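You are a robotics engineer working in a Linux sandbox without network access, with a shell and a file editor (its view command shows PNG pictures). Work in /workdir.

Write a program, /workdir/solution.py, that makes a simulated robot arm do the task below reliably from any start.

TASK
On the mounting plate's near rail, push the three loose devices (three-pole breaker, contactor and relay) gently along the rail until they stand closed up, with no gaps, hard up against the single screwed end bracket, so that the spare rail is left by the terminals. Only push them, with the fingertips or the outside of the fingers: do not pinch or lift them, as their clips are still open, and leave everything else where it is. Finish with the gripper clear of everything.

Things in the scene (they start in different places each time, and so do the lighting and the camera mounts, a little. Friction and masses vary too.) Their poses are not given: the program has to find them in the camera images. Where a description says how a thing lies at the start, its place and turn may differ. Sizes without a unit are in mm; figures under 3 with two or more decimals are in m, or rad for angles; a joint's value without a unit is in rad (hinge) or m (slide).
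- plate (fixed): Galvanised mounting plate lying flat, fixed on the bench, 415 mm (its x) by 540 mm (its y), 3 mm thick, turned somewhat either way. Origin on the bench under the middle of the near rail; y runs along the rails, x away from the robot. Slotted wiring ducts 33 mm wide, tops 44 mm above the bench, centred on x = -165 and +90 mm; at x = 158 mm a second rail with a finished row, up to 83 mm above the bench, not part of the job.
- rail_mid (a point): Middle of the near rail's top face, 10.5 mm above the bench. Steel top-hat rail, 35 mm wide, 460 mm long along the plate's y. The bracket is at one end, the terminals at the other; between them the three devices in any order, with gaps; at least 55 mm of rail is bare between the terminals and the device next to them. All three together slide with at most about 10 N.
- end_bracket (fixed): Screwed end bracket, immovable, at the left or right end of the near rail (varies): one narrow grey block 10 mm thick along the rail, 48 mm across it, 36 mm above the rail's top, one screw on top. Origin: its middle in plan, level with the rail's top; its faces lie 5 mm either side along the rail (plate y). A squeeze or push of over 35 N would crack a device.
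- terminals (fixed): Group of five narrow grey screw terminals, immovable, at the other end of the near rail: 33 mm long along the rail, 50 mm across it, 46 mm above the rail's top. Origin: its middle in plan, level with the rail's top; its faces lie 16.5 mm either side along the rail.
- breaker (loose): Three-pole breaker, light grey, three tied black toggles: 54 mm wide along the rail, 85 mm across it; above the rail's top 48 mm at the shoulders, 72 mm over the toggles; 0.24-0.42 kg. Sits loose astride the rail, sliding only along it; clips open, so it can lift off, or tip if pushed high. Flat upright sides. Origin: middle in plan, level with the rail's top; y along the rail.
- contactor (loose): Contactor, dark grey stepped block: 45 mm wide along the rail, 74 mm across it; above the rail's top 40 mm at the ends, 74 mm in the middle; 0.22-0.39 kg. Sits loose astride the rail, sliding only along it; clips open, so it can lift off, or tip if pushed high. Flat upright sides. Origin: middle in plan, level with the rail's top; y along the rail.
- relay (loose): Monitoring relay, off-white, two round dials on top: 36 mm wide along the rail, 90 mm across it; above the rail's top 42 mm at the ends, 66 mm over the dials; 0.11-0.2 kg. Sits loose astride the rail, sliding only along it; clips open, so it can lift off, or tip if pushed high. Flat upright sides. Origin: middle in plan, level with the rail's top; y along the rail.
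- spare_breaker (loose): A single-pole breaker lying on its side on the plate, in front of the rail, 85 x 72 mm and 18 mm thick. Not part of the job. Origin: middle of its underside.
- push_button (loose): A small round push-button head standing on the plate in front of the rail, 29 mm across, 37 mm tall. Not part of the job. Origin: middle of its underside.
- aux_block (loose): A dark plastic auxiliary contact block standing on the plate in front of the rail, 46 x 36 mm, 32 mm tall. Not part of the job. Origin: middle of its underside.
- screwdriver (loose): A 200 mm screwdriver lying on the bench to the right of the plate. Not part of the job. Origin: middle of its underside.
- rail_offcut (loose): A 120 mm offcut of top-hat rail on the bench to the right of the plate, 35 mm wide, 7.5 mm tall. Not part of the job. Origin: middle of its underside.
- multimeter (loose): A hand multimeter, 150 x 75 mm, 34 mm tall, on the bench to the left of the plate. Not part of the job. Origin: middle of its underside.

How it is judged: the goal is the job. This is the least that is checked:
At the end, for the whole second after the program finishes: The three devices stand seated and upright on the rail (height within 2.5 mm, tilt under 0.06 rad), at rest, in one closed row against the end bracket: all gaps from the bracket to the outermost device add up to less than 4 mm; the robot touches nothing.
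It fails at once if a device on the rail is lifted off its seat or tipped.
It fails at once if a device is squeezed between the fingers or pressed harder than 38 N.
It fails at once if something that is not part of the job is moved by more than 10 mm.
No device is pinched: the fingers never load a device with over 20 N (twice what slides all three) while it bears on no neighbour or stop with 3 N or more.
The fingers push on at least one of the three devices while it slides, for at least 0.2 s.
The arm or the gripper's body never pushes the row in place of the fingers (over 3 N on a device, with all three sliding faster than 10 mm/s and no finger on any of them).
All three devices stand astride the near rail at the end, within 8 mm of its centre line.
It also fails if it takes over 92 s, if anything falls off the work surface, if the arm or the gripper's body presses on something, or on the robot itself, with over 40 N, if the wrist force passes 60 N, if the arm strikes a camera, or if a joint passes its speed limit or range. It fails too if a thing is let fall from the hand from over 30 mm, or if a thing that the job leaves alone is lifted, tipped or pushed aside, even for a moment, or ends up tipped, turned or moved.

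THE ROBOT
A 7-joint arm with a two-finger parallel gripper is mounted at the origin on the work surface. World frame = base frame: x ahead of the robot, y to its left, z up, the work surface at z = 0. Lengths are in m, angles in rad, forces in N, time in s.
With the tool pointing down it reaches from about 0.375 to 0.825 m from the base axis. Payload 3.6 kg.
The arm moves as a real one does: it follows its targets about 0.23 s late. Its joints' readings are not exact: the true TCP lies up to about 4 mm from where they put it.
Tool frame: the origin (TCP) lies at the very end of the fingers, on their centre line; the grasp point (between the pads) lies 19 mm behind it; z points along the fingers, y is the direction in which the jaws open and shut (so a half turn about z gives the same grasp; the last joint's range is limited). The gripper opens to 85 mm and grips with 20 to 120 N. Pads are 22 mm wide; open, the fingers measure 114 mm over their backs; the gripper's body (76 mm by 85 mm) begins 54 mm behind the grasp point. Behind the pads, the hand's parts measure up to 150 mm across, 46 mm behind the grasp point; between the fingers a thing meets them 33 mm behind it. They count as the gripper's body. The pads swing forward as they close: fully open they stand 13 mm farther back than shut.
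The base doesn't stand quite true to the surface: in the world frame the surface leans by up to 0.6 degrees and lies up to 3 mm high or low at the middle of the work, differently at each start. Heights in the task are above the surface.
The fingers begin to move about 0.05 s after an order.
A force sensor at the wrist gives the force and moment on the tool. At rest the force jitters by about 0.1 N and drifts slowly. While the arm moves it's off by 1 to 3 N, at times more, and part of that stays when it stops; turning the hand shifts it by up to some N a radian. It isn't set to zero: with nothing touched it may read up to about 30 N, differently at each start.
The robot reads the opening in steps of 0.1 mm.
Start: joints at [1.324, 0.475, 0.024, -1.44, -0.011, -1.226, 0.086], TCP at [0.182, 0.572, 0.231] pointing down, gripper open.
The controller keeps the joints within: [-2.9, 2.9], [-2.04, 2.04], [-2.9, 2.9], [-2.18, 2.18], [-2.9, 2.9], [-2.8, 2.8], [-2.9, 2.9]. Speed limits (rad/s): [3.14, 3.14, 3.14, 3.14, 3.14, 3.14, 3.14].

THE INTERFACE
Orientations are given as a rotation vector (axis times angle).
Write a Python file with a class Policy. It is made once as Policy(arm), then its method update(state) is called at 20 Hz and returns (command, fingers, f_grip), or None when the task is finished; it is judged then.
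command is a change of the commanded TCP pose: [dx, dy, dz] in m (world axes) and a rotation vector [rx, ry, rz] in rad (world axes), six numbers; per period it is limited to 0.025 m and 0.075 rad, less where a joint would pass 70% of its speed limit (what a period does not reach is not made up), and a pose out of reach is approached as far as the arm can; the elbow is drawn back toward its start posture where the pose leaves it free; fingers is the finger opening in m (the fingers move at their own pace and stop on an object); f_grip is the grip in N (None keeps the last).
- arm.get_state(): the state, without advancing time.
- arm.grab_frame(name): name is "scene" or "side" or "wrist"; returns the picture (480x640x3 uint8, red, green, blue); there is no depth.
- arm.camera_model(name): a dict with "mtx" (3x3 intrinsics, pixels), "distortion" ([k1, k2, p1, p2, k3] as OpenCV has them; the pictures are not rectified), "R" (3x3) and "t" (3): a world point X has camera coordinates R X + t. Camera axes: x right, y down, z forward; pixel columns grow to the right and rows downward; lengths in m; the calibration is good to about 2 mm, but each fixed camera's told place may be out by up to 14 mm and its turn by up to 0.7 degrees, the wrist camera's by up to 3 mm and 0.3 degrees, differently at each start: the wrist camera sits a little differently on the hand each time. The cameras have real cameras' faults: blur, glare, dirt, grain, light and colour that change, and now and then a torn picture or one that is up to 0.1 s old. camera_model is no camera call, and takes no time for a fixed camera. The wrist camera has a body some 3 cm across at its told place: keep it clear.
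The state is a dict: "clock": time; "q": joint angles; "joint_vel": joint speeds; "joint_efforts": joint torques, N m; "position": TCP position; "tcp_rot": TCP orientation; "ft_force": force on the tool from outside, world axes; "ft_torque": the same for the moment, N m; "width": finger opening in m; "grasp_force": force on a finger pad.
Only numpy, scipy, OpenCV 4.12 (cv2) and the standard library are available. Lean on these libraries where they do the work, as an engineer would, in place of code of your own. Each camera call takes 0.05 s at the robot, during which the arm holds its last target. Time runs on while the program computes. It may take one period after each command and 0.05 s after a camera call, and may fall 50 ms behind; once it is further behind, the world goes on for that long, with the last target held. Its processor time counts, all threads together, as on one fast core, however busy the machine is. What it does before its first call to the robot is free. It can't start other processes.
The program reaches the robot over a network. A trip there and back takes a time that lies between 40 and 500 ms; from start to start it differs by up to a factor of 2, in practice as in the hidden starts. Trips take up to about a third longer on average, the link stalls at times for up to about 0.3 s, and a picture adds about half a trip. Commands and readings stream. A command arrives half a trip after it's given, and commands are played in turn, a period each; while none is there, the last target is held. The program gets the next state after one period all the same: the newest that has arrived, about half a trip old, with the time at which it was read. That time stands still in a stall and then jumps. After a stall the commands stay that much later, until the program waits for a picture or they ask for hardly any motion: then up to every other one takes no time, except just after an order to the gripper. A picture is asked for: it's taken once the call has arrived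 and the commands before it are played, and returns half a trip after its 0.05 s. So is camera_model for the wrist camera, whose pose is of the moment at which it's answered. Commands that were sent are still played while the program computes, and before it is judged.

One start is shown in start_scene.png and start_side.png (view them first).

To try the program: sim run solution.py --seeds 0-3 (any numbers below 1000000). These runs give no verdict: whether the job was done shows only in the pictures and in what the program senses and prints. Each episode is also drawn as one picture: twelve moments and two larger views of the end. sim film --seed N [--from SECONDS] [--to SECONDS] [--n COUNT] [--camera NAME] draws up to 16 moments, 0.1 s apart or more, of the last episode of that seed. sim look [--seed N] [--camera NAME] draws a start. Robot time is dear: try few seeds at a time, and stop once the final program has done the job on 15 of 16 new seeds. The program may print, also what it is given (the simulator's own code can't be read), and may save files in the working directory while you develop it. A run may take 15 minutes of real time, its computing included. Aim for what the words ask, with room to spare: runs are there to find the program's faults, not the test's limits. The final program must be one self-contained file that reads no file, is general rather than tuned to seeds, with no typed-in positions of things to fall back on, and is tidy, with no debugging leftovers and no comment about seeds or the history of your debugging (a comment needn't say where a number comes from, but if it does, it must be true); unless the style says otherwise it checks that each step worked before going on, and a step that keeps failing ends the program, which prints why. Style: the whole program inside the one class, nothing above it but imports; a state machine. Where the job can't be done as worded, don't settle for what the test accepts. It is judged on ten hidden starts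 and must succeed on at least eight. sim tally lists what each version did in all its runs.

View /workdir/start_scene.png

View /workdir/start_side.png

```bash
cd /workdir; ls -la; sim --help; sim run --help; sim look --help; sim film --help; nproc; python3 -V
```

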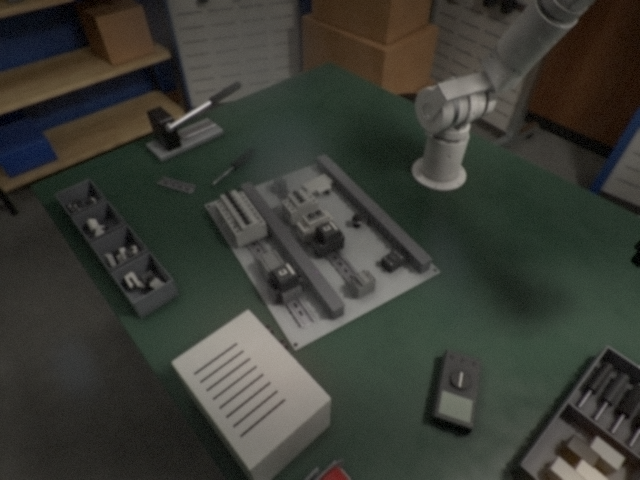

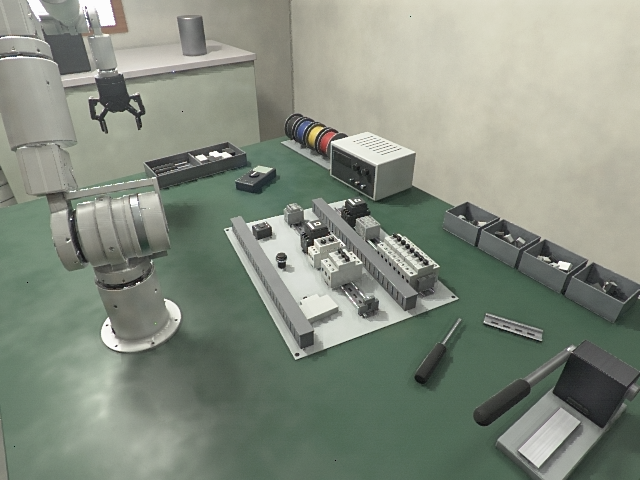

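```text
total 848
drwxr-xr-x  3 agent agent   4096 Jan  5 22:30 .
drwxr-xr-x 23 root  root    4096 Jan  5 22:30 ..
drwxr-xr-x  2 agent agent   4096 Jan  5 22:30 pics
-rw-r--r--  1 agent agent 429882 Jan  1  1970 start_scene.png
-rw-r--r--  1 agent agent 422666 Jan  1  1970 start_side.png
usage: sim [-h] {run,look,film,tally} ...

positional arguments:
  {run,look,film,tally}

options:
  -h, --help            show this help message and exit
usage: sim run [-h] [--seeds SEEDS] [--film] program

positional arguments:
  program

options:
  -h, --help     show this help message and exit
  --seeds SEEDS
  --film
usage: sim look [-h] [--seed SEED] [--camera CAMERA]

options:
  -h, --help       show this help message and exit
  --seed SEED
  --camera CAMERA
usage: sim film [-h] [--seed SEED] [--from START] [--to STOP] [--n N]
                [--camera CAMERA]

options:
  -h, --help       show this help message and exit
  --seed SEED
  --from START
  --to STOP
  --n N
  --camera CAMERA
4
Python 3.13.15
```

```bash
cd /workdir; sim tally; for s in 1 2 3; do sim look --seed $s; done; sim look --seed 1 --camera wrist; ls -la . pics
```

```text
no runs yet
picture: /workdir/pics/look_1.png
picture: /workdir/pics/look_2.png
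picture: /workdir/pics/look_3.png
picture: /workdir/pics/look_4.png
.:
total 848
drwxr-xr-x  3 agent agent   4096 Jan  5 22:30 .
drwxr-xr-x 23 root  root    4096 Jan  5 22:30 ..
drwxr-xr-x  2 agent agent   4096 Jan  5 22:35 pics
-rw-r--r--  1 agent agent 429882 Jan  1  1970 start_scene.png
-rw-r--r--  1 agent agent 422666 Jan  1  1970 start_side.png

pics:
total 1744
drwxr-xr-x 2 agent agent   4096 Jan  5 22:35 .
drwxr-xr-x 3 agent agent   4096 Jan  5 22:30 ..
-rw-r--r-- 1 agent agent 436337 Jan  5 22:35 look_1.png
-rw-r--r-- 1 agent agent 435095 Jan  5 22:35 look_2.png
-rw-r--r-- 1 agent agent 431919 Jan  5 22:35 look_3.png
-rw-r--r-- 1 agent agent 463445 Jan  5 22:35 look_4.png
```

View /workdir/pics/look_1.png

View /workdir/pics/look_2.png

View /workdir/pics/look_3.png

View /workdir/pics/look_4.png

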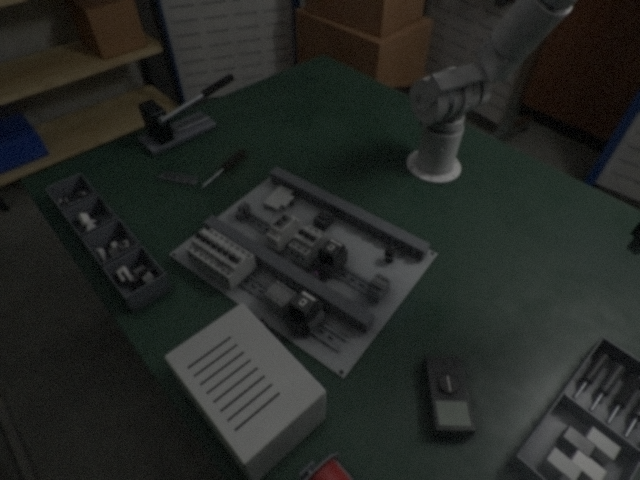

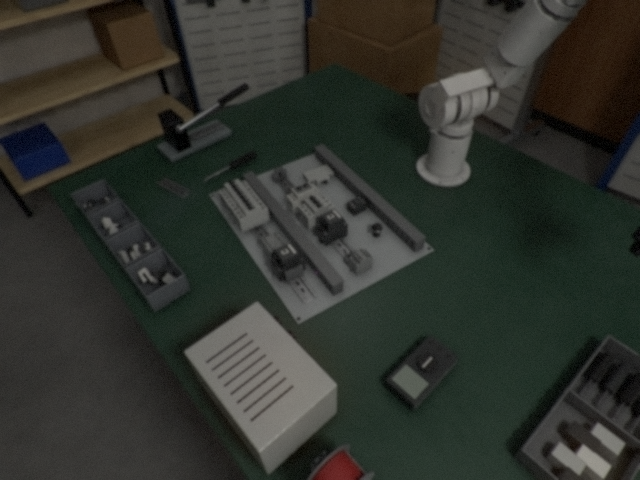

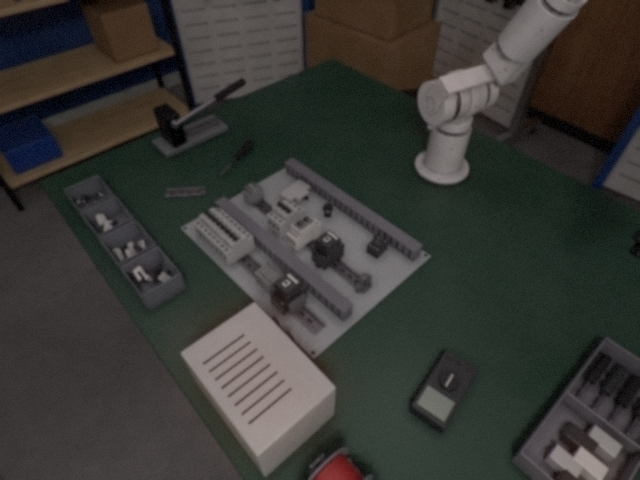

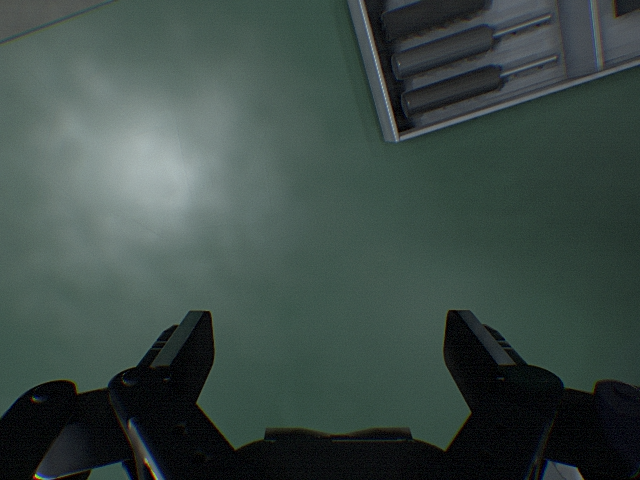

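```bash
mkdir -p /workdir/dev /workdir/data; cd /workdir; cat > dev/probe.py <<'E'
import numpy as np, cv2, pickle, time
from scipy.spatial.transform import Rotation as Rot
class Policy:
    def __init__(s, arm):
        s.arm=arm; s.g=s.run(); s.rec=[]
    def update(s, st):
        s.st=st
        return next(s.g,None)
    def snap(s,n):
        im=s.arm.grab_frame(n); cm=s.arm.camera_model(n); st=s.arm.get_state()
        s.rec.append((n,im,cm,st))
        return cm
    def goto(s,p,R,w):
        p=np.array(p); d=p-s.p; r=(R*s.R.inv()).as_rotvec()
        n=int(max(np.linalg.norm(d)/0.012,np.linalg.norm(r)/0.04,8))
        u=np.linspace(0,1,n+1); u=np.diff(3*u*u-2*u**3)
        for k in u: yield (np.r_[d*k,r*k],w,20)
        s.p=p;s.R=R
        for i in range(16): yield (np.zeros(6),w,20)
        print(s.st['clock'],s.st['position'],p,s.st['q'],s.st['ft_force'])
    def run(s):
        np.set_printoptions(precision=4,suppress=True)
        print(s.st)
        s.p=np.array(s.st['position']); s.R=Rot.from_rotvec(s.st['tcp_rot']); print(s.R.as_matrix())
        for n in ('scene','side','wrist'):
            cm=s.snap(n); print(n,cm,-np.array(cm['R']).T@cm['t'],s.arm.get_state()['clock'])
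        Rt=s.R.as_matrix(); c=-np.array(cm['R']).T@cm['t']
        print('cam in tool',Rt.T@(c-s.p),Rt.T@np.array(cm['R']).T)
        x=Rt[:,0]; yaw=np.arctan2(x[1],x[0])-1.25
        yaw=np.round(yaw/(np.pi/2))*np.pi/2
        R=Rot.from_euler('z',yaw)*Rot.from_euler('x',np.pi)
        for p in ([.45,.15,.3],[.45,0,.3],[.45,-.15,.3],[.48,-.15,.18],[.48,0,.18],[.48,.15,.18]):
            yield from s.goto(p,R,0.085)
            s.snap('wrist')
        yield from s.goto([.48,.15,.18],R,0.0)
        for n in ('wrist','side','scene'): s.snap(n)
        pickle.dump(s.rec,open('/workdir/data/probe.pkl','wb'))
E
sim run dev/probe.py --seeds 1
```

```text
seed 1: ran (26.45 s)
  peaks (forces smoothed over 0.04 s; joint_speed as a share of its limit): {'wrist_N': 2.64, 'joint_speed': 0.22}
  printed:
    {'clock': 0.0, 'q': array([ 1.3275,  0.4756,  0.0265, -1.4438, -0.0113, -1.2261,  0.0861]), 'joint_vel': array([ 0.002 , -0.001 ,  0.0064,  0.0031,  0.0053,  0.0019,  0.0013]), 'joint_efforts': array([ -0.5316, -48.0805,  -2.35  ,  13.7519,  -1.7718,   0.081 ,
             0.004 ]), 'position': array([0.1777, 0.5716, 0.2298]), 'tcp_rot': array([ 2.5288,  1.8618, -0.006 ]), 'ft_force': array([  2.2219, -13.7431,  -6.2886]), 'ft_torque': array([-0.1537,  0.0407, -0.1576]), 'grasp_force': 0.0, 'width': 0.08538699999999999}
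    [[ 0.297   0.9549 -0.0023]
     [ 0.9549 -0.297  -0.0033]
     [-0.0038 -0.0012 -1.    ]]
    scene {'mtx': array([[429.8,   0. , 320.5],
           [  0. , 429.6, 239.9],
           [  0. ,   0. ,   1. ]]), 'distortion': array([-0.028 ,  0.0185,  0.    ,  0.    ,  0.    ]), 'R': array([[-0.7376,  0.6751,  0.0128],
           [ 0.4944,  0.5528, -0.6708],
           [-0.46  , -0.4885, -0.7415]]), 't': array([ 0.3549, -0.2404,  1.329 ])} [0.9919 0.5425 0.8196] 0.525
    side {'mtx': array([[432.1133,   0.    , 324.1533],
           [  0.    , 431.5667, 239.7867],
           [  0.    ,   0.    ,   1.    ]]), 'distortion': array([-0.0562,  0.0644,  0.0006,  0.0008, -0.0208]), 'R': array([[ 0.7933, -0.608 , -0.0306],
           [-0.357 , -0.424 , -0.8323],
           [ 0.4931,  0.6712, -0.5535]]), 't': array([-0.3997,  0.2062,  0.9492])} [-0.0774 -0.7927  0.6848] 1.3667
    wrist {'mtx': array([[392.58,   0.  , 317.41],
           [  0.  , 391.55, 242.84],
           [  0.  ,   0.  ,   1.  ]]), 'distortion': array([-0.0511,  0.0548, -0.    ,  0.0004, -0.0177]), 'R': array([[ 0.9548, -0.2973, -0.001 ],
           [-0.2851, -0.9163,  0.2812],
           [-0.0846, -0.2682, -0.9597]]), 't': array([0.0056, 0.5379, 0.546 ])} [0.1942 0.641  0.3728] 2.7
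    cam in tool [ 0.0707 -0.0051 -0.1433] [[-0.0004 -0.9607 -0.2775]
     [ 1.     -0.0004  0.    ]
     [-0.0001 -0.2775  0.9607]]
    5.575 [0.4515 0.1502 0.3015] [0.45 0.15 0.3 ] [ 0.6999  0.2614 -0.3548 -1.6008  0.0937 -1.2931  0.3363] [  0.9952 -13.7738  -6.3084]
    8.375 [0.4545 0.0035 0.3016] [0.45 0.   0.3 ] [ 0.3818  0.2084 -0.3244 -1.6602  0.0667 -1.2804  0.0566] [  0.5058 -13.6126  -5.7046]
    11.175 [ 0.453  -0.1446  0.3019] [ 0.45 -0.15  0.3 ] [ 0.0306  0.2448 -0.301  -1.6135  0.0741 -1.2876 -0.2724] [  0.7291 -13.5625  -6.1193]
    13.85 [ 0.4828 -0.1495  0.1901] [ 0.48 -0.15  0.18] [-0.0583  0.3767 -0.1991 -1.7323  0.0831 -1.0344 -0.2812] [  1.0519 -13.3425  -7.3047]
    16.6083 [ 0.4845 -0.0031  0.1817] [0.48 0.   0.18] [ 0.1734  0.3294 -0.1078 -1.8152  0.0403 -0.9951  0.0528] [  0.8371 -13.457   -6.3296]
    19.3667 [0.4839 0.1435 0.1825] [0.48 0.15 0.18] [ 0.4054  0.3478 -0.0327 -1.7794  0.0108 -1.0064  0.3738] [  0.8913 -13.8012  -6.3578]
    21.9167 [0.4841 0.1503 0.1815] [0.48 0.15 0.18] [ 0.4233  0.3569 -0.0397 -1.7694  0.0134 -1.0125  0.3857] [  0.8128 -13.7039  -6.1843]
seed 1 drawn, picture: /workdir/pics/film_1_1.png
1 run
```

```bash
cd /workdir; cat > dev/v.py <<'E'
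import pickle,cv2,numpy as np
r=pickle.load(open('data/probe.pkl','rb'))
ims=[x[1][:,:,::-1] for x in r[3:]]
cv2.imwrite('pics/a.png',np.vstack([np.hstack(ims[i:i+3]) for i in (0,3,6)]))
for x in r[3:]: print(x[3]['clock'],x[3]['position'])
E
python3 dev/v.py
```

View /workdir/pics/a.png

View /workdir/pics/film_1_1.png

```text
6.9917 [0.45409908 0.15024463 0.30155156]
9.7583 [4.54057401e-01 2.64596726e-04 3.01512989e-01]
12.5583 [ 0.45408454 -0.14975613  0.30152694]
15.2083 [ 0.48405829 -0.14975416  0.18135219]
17.975 [4.84065689e-01 1.98392050e-04 1.81531397e-01]
20.725 [0.48398698 0.15019347 0.18148403]
23.2917 [0.48412925 0.1502565  0.18151257]
24.075 [0.48412873 0.1502478  0.18152222]
24.8917 [0.48412235 0.1502651  0.18150762]
```

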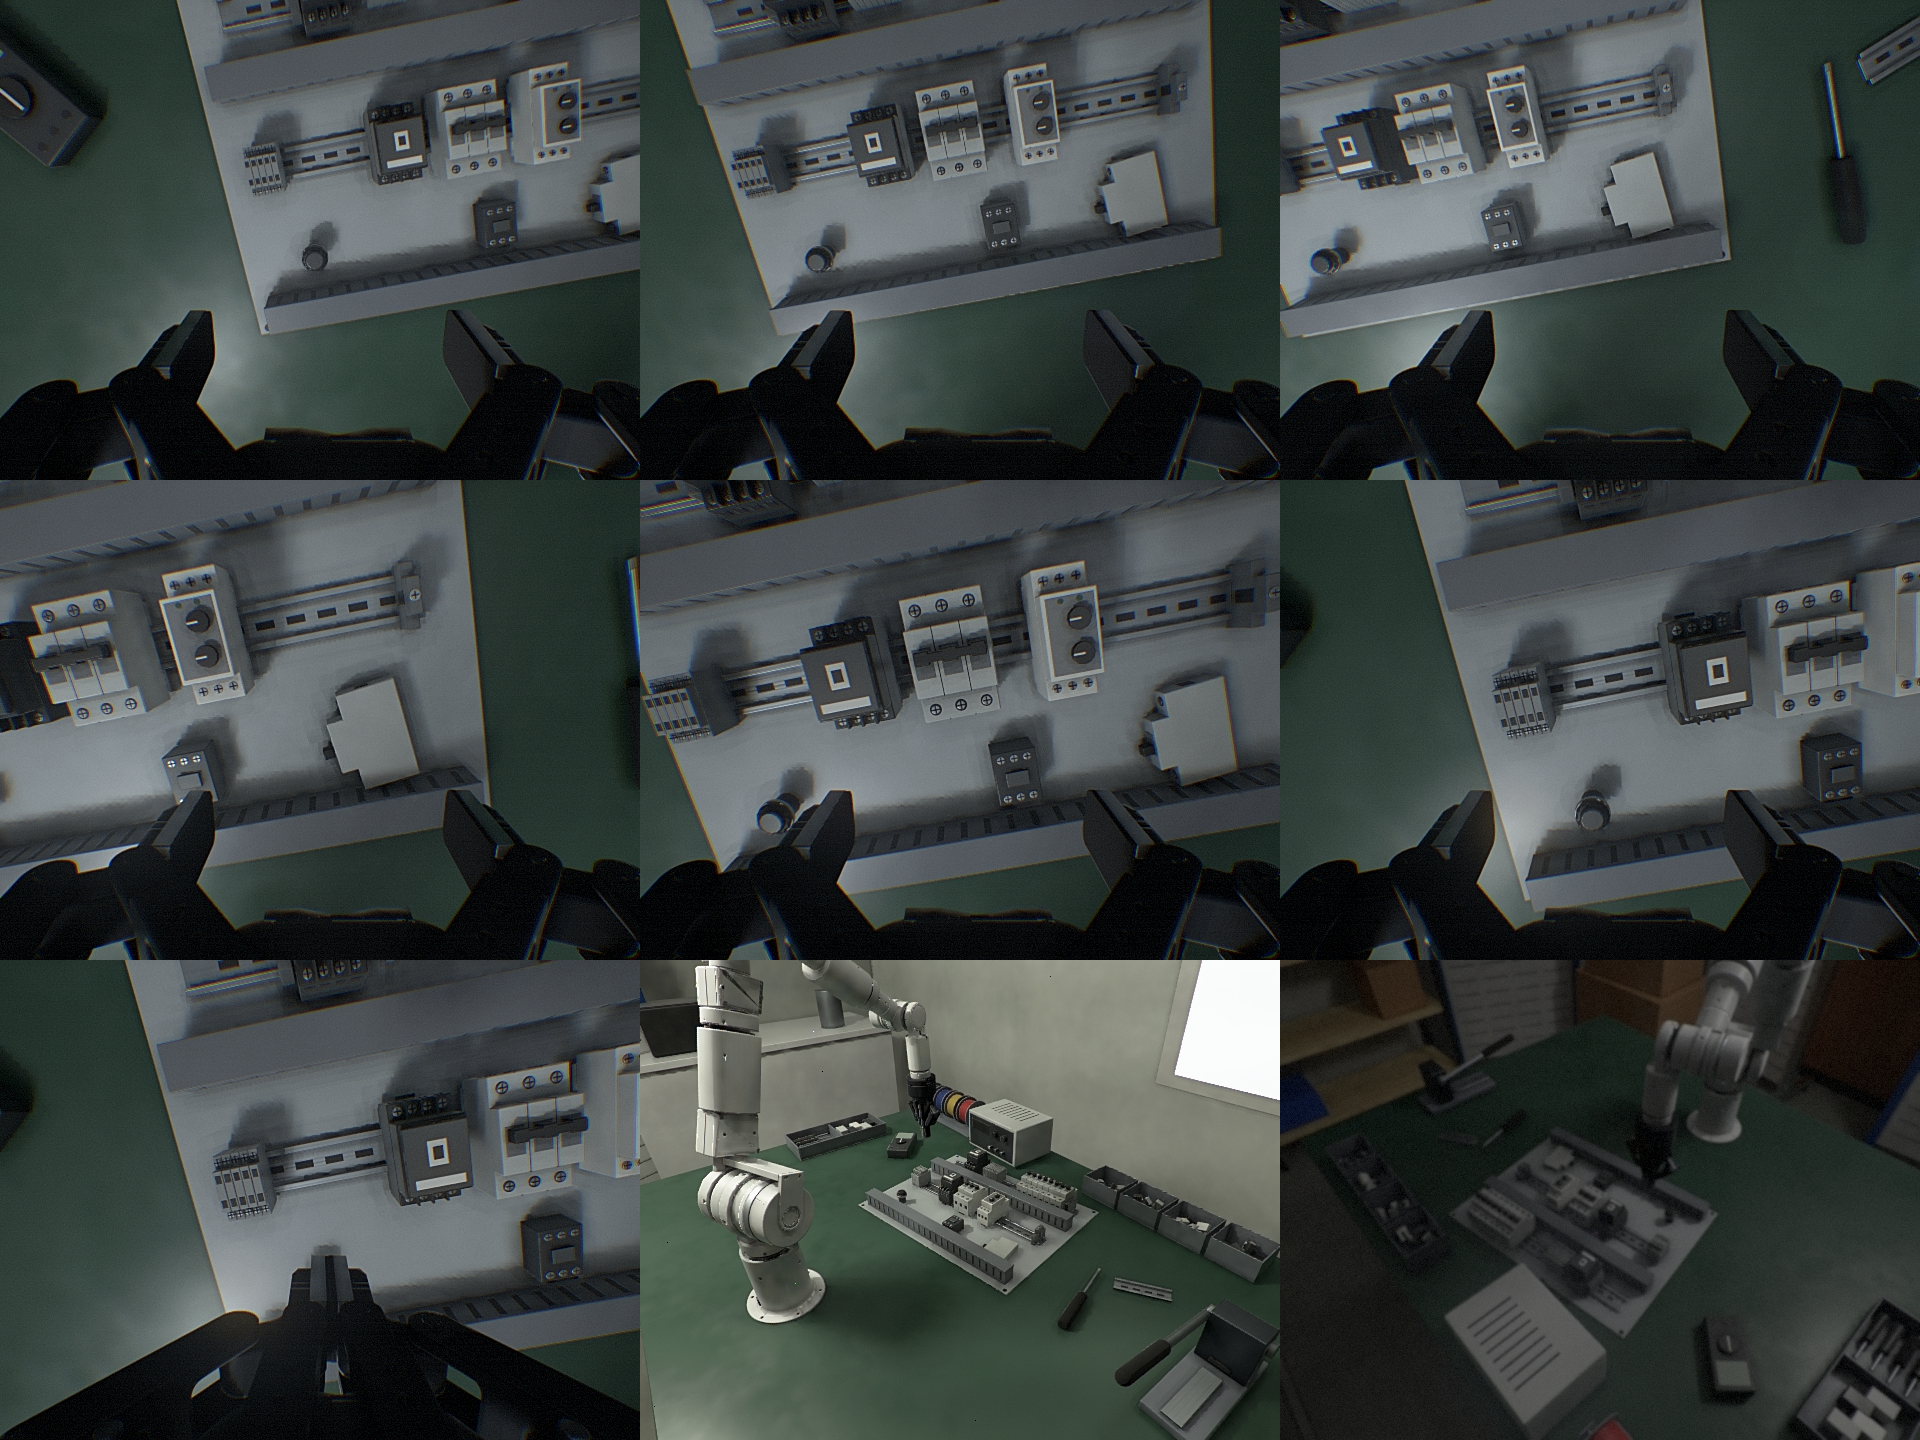

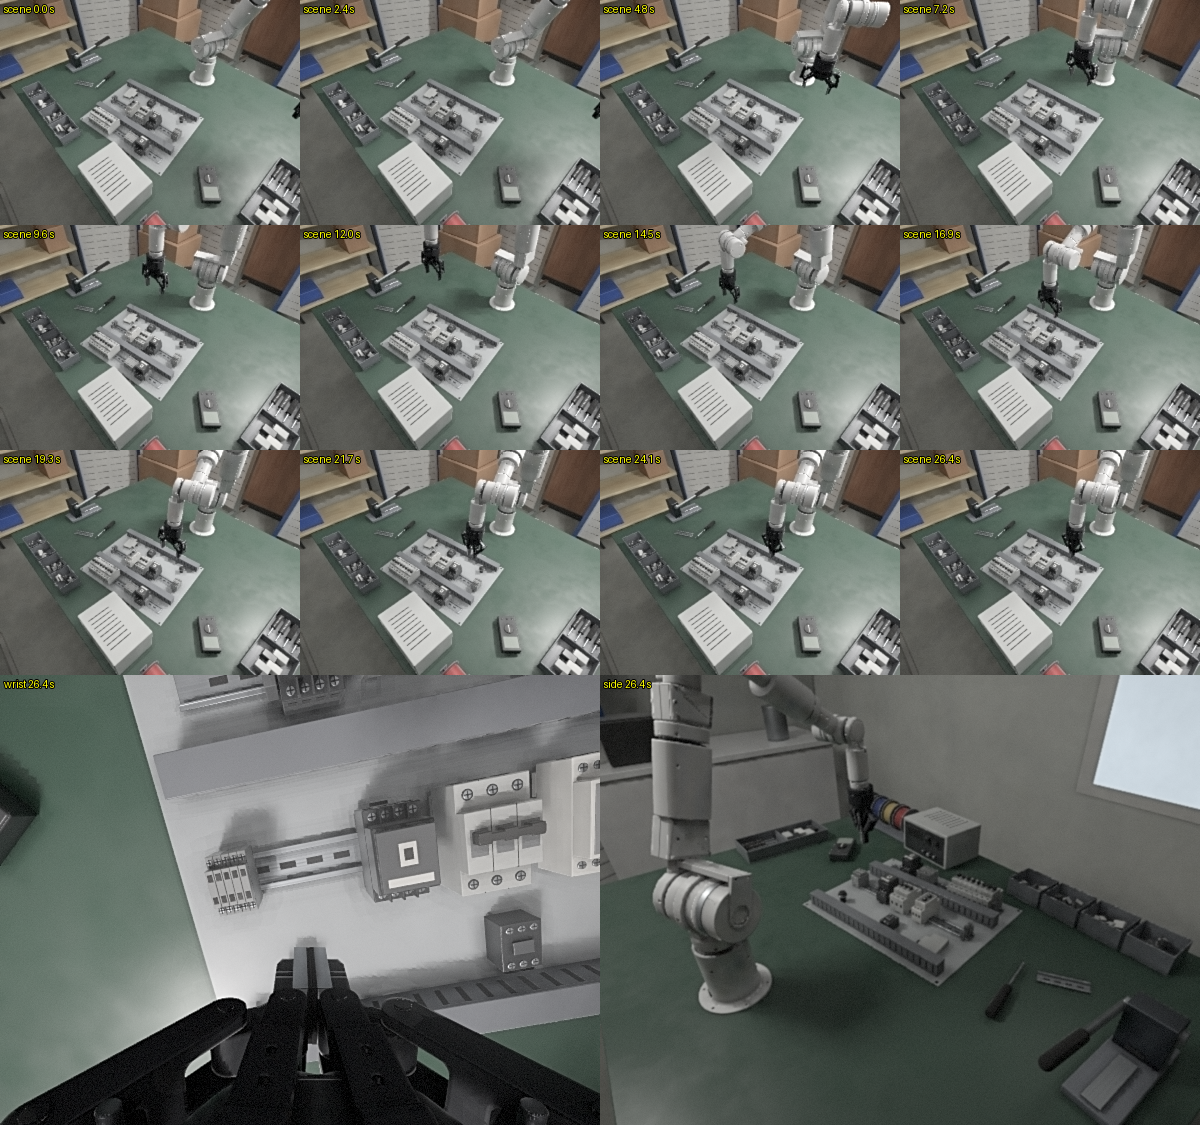

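```bash
cd /workdir; cat > dev/lib.py <<'E'
import pickle,cv2,numpy as np,time
from scipy.spatial.transform import Rotation as Rot
np.set_printoptions(precision=4,suppress=True,linewidth=160)
def project(cm,P):
    c=P@np.asarray(cm['R']).T+cm['t']; z=np.maximum(c[...,2],1e-3); x=c[...,0]/z;y=c[...,1]/z
    k1,k2,p1,p2,k3=cm['distortion']; r=np.minimum(x*x+y*y,1.5); g=1+r*(k1+r*(k2+r*k3)); K=cm['mtx']
    return np.stack([K[0,0]*(x*g+2*p1*x*y+p2*(r+2*x*x))+K[0,2],K[1,1]*(y*g+p1*(r+2*y*y)+2*p2*x*y)+K[1,2]],-1).astype(np.float32)
def coarse(views,dbg=None):
    c=.005; xs=np.arange(0.05,1.05,c); ys=np.arange(-.6,.6,c)
    P=np.stack(np.broadcast_arrays(xs[:,None],ys[None],.003),-1); G=[]
    for im,cm in views:
        f=cv2.GaussianBlur(im.astype(np.float32),(0,0),1.2)+4
        g=np.log(f[...,1]/f[...,0])
        o=cv2.remap(g,project(cm,P),None,cv2.INTER_LINEAR,borderValue=np.nan)
        lo,hi=np.nanpercentile(o,[15,75]); G.append(np.nan_to_num(np.clip((o-lo)/(hi-lo)*2-.4,0,1)))
    g=np.maximum(*G).astype(np.float32); best=(-9,)
    k=np.arange(-76,77)*c
    for yaw in np.radians(np.arange(-40,40.1,1.5)):
        u=k[:,None]*np.cos(yaw)+k[None]*np.sin(yaw); v=-k[:,None]*np.sin(yaw)+k[None]*np.cos(yaw)
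        d=np.maximum(abs(u)-.2075,abs(v)-.27); o=(d>0)&(d<.03); i=(d<=0)&(d>-.04)
        s=cv2.matchTemplate(g,(o/o.sum()-i/i.sum()).astype(np.float32),cv2.TM_CCORR)
        _,m,_,l=cv2.minMaxLoc(s)
        if m>best[0]: best=(m,xs[l[1]+76],ys[l[0]+76],yaw)
    if dbg: cv2.imwrite(dbg,np.hstack(G+[g])*255)
    return best
def ortho(im,cm,o,R,xs,ys,z):
    P=np.stack(np.broadcast_arrays(xs[:,None],ys[None],z),-1)@R.T+o
    return cv2.remap(im,project(cm,P),None,cv2.INTER_CUBIC)
E
cat > dev/v.py <<'E'
from lib import *
r=pickle.load(open('data/probe.pkl','rb'))
t=time.process_time();b=coarse([(x[1],x[2]) for x in r[:2]],'pics/b.png');print(b,time.process_time()-t)
R=Rot.from_euler('z',b[3]).as_matrix();o=np.array([b[1],b[2],0])
xs=-np.arange(-.25,.25,.001);ys=-np.arange(-.32,.32,.001)
cv2.imwrite('pics/a.png',np.vstack([np.hstack([ortho(x[1],x[2],o,R,xs,ys,z) for x in r[3:6]]) for z in (.003,.044)])[...,::-1]*1.5)
E
python3 dev/v.py
```

View /workdir/pics/a.png

View /workdir/pics/b.png

```text
(0.7009779214859009, np.float64(0.5299999999999998), np.float64(0.0050000000000005596), np.float64(0.19198621771937624)) 0.11149190599999992
[ WARN:0@0.348] global loadsave.cpp:1063 imwrite_ Unsupported depth image for selected encoder is fallbacked to CV_8U.
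```

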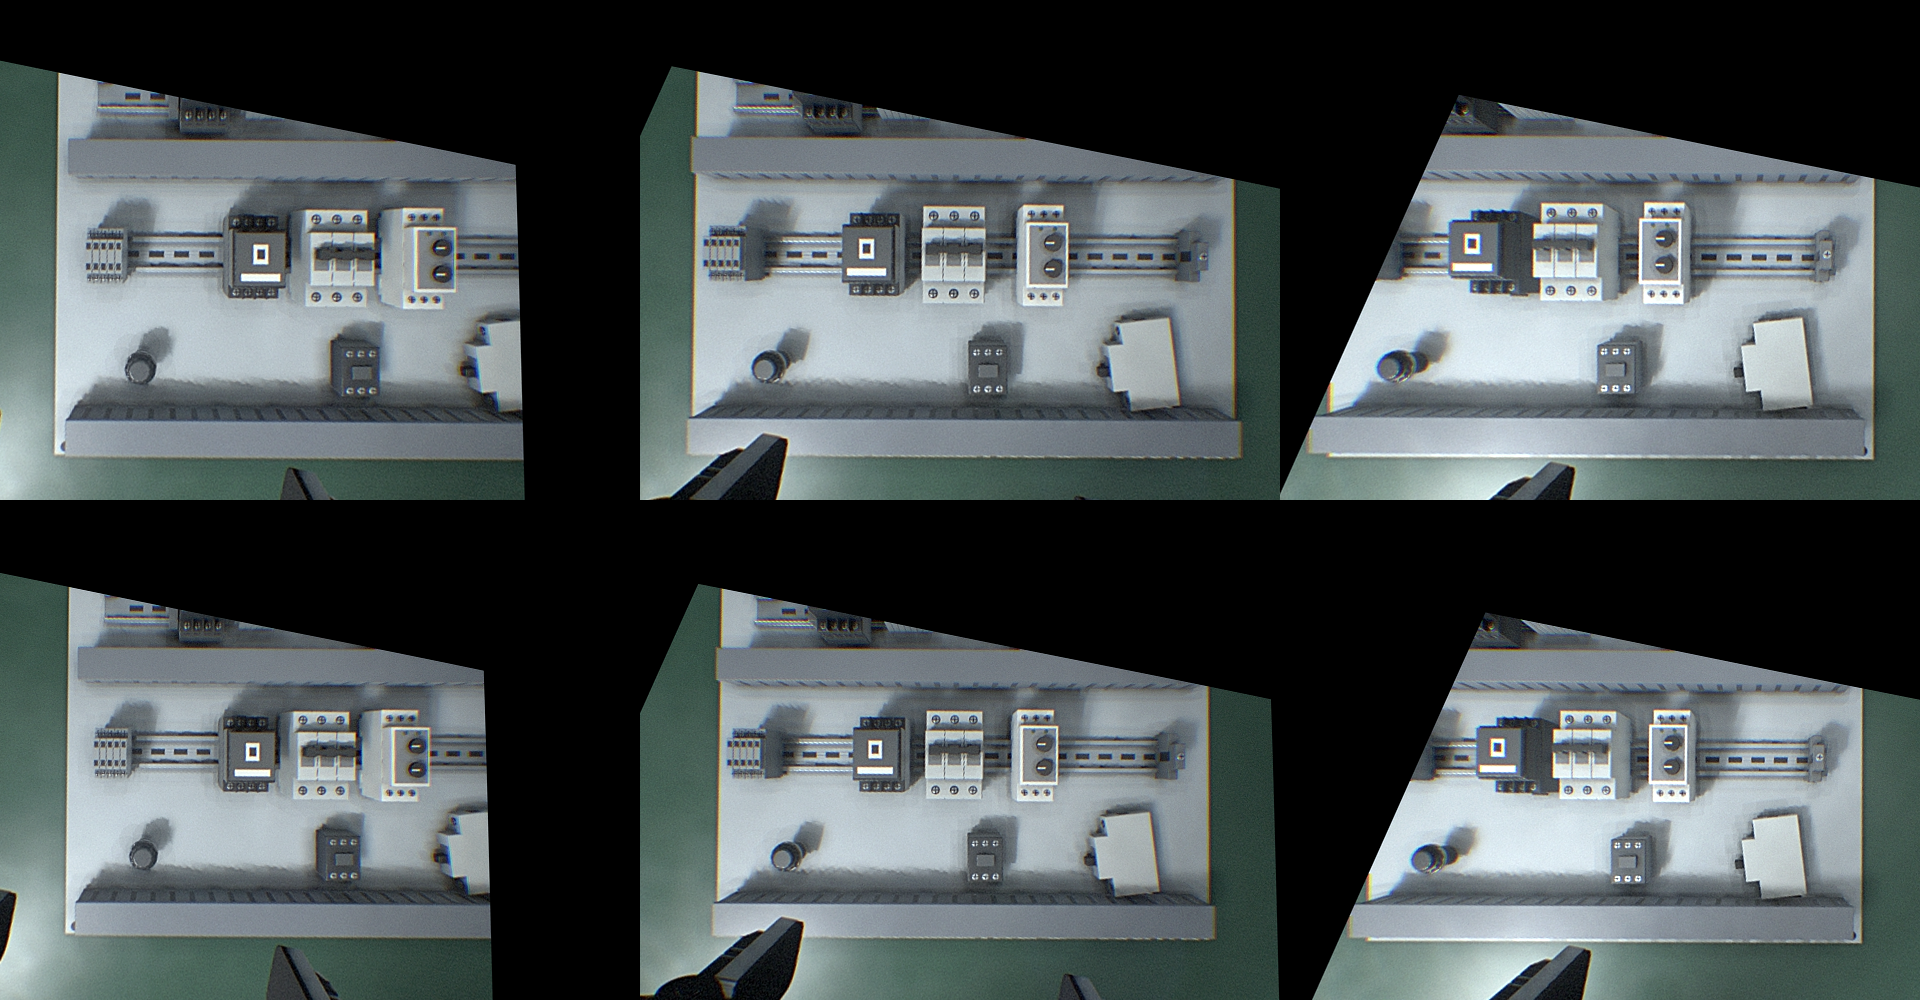

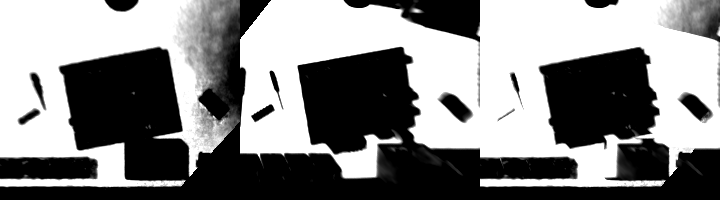

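```bash
cd /workdir; cat > dev/v.py <<'E'
from lib import *
r=pickle.load(open('data/probe.pkl','rb'))
for n,im,cm,st in r:
    if n=='wrist':
        Rt=Rot.from_rotvec(st['tcp_rot']).as_matrix(); c=-cm['R'].T@cm['t']
        print(Rt.T@(c-st['position'])*1000,Rot.from_matrix(Rt.T@cm['R'].T).as_euler('xyz',degrees=True))
E
python3 dev/v.py
python3 - <<'E'
lib=open('/workdir/dev/lib.py').read()
p=open('/workdir/dev/probe.py').read()
p=p[:p.index("    def run(s):")].replace("        print(s.st['clock'],s.st['position'],p,s.st['q'],s.st['ft_force'])\n","").replace("st=s.arm.get_state()","st=s.st").replace("range(16)","range(10)")+'''    def run(s):
        s.p=np.array(s.st['position']); s.R=Rot.from_rotvec(s.st['tcp_rot'])
        s.snap('scene');s.snap('side')
        b=coarse([(x[1],x[2]) for x in s.rec]); print(b)
        Z=Rot.from_euler('z',b[3]); o=np.array([b[1],b[2],0]); R=Z*Rot.from_euler('x',np.pi)
        for y in (.16,0,-.16):
            yield from s.goto(o+Z.apply([-.06,y,.17]),R,.085); s.snap('wrist')
        R=Z*Rot.from_euler('z',np.pi/2)*Rot.from_euler('x',np.pi)*Rot.from_euler('y',np.radians(15))
        yield from s.goto(o+Z.apply([-.005,-.14,.14]),R,0); s.snap('wrist')
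        print(s.st['q'])
        pickle.dump(s.rec,open('/workdir/data/s_%d.pkl'%(abs(s.rec[0][3]['ft_force'][0])*1000),'wb')); print(int(abs(s.rec[0][3]['ft_force'][0])*1000))
'''
open('/workdir/dev/collect.py','w').write(lib+p)
E
sim run dev/collect.py --seeds 2-7; ls data
```

```text
[  70.6426   -5.1202 -143.1966] [-16.1179  -0.0069  90.0237]
[  70.6323   -5.1308 -143.173 ] [-16.1214  -0.0058  90.0263]
[  70.6605   -5.1112 -143.2022] [-16.115   -0.0052  90.0248]
[  70.6549   -5.1326 -143.2264] [-16.1126  -0.006   90.0225]
[  70.6493   -5.1362 -143.2019] [-16.1162  -0.006   90.0227]
[  70.6545   -5.1452 -143.1839] [-16.1164  -0.007   90.0246]
[  70.6517   -5.132  -143.238 ] [-16.1121  -0.0083  90.0244]
[  70.6493   -5.1316 -143.2046] [-16.1151  -0.0068  90.0247]
seed 2: ran (15.97 s, 0.09 s of it while the program computed)
  peaks (forces smoothed over 0.04 s; joint_speed as a share of its limit): {'wrist_N': 2.26, 'joint_speed': 0.4}
  printed:
    (0.7690525650978088, np.float64(0.4549999999999998), np.float64(-0.07999999999999952), np.float64(-0.14835298641951802))
    [-0.5954  0.3893  0.0793 -1.8175  0.2418 -1.027  -1.9802]
    557
seed 3: ran (14.75 s, 0.1 s of it while the program computed)
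  peaks (forces smoothed over 0.04 s; joint_speed as a share of its limit): {'wrist_N': 2.14, 'joint_speed': 0.38}
  printed:
    (0.7105123996734619, np.float64(0.5249999999999998), np.float64(-0.0599999999999995), np.float64(0.03490658503988659))
    [-0.5806  0.5175  0.2413 -1.6049  0.1339 -1.1246 -1.9844]
    6830
seed 4: ran (16.26 s, 0.1 s of it while the program computed)
  peaks (forces smoothed over 0.04 s; joint_speed as a share of its limit): {'wrist_N': 2.27, 'joint_speed': 0.41}
  printed:
    (0.7634175419807434, np.float64(0.5649999999999998), np.float64(-0.004999999999999449), np.float64(-0.17453292519943295))
    [-0.4833  0.4653  0.2231 -1.6879  0.1737 -1.0103 -1.6682]
    16912
seed 5: ran (15.62 s, 0.1 s of it while the program computed)
  peaks (forces smoothed over 0.04 s; joint_speed as a share of its limit): {'wrist_N': 2.11, 'joint_speed': 0.4}
  printed:
    (0.7734032273292542, np.float64(0.5249999999999998), np.float64(-0.054999999999999494), np.float64(-0.09599310885968812))
    [-0.5747  0.4674  0.2077 -1.6796  0.1762 -1.0628 -1.8665]
    3412
seed 6: ran (14.13 s, 0.1 s of it while the program computed)
  peaks (forces smoothed over 0.04 s; joint_speed as a share of its limit): {'wrist_N': 2.19, 'joint_speed': 0.39}
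  printed:
    (0.7677406668663025, np.float64(0.5449999999999998), np.float64(-0.02999999999999947), np.float64(-0.04363323129985824))
    [-0.5367  0.5077  0.2428 -1.6221  0.149  -1.0846 -1.8763]
    7680
seed 7: ran (15.42 s, 0.09 s of it while the program computed)
  peaks (forces smoothed over 0.04 s; joint_speed as a share of its limit): {'wrist_N': 2.16, 'joint_speed': 0.42}
  printed:
    (0.729381263256073, np.float64(0.5449999999999998), np.float64(0.055000000000000604), np.float64(-0.12217304763960307))
    [-0.3382  0.3986  0.1568 -1.7853  0.2069 -0.964  -1.5486]
    4047
seed 2 drawn, picture: /workdir/pics/film_7_2.png
seed 3 drawn, picture: /workdir/pics/film_7_3.png
seed 4 drawn, picture: /workdir/pics/film_7_4.png
seed 5 drawn, picture: /workdir/pics/film_7_5.png
seed 6 drawn, picture: /workdir/pics/film_7_6.png
seed 7 drawn, picture: /workdir/pics/film_7_7.png
6 run
probe.pkl
s_16912.pkl
s_3412.pkl
s_4047.pkl
s_557.pkl
s_6830.pkl
s_7680.pkl
```

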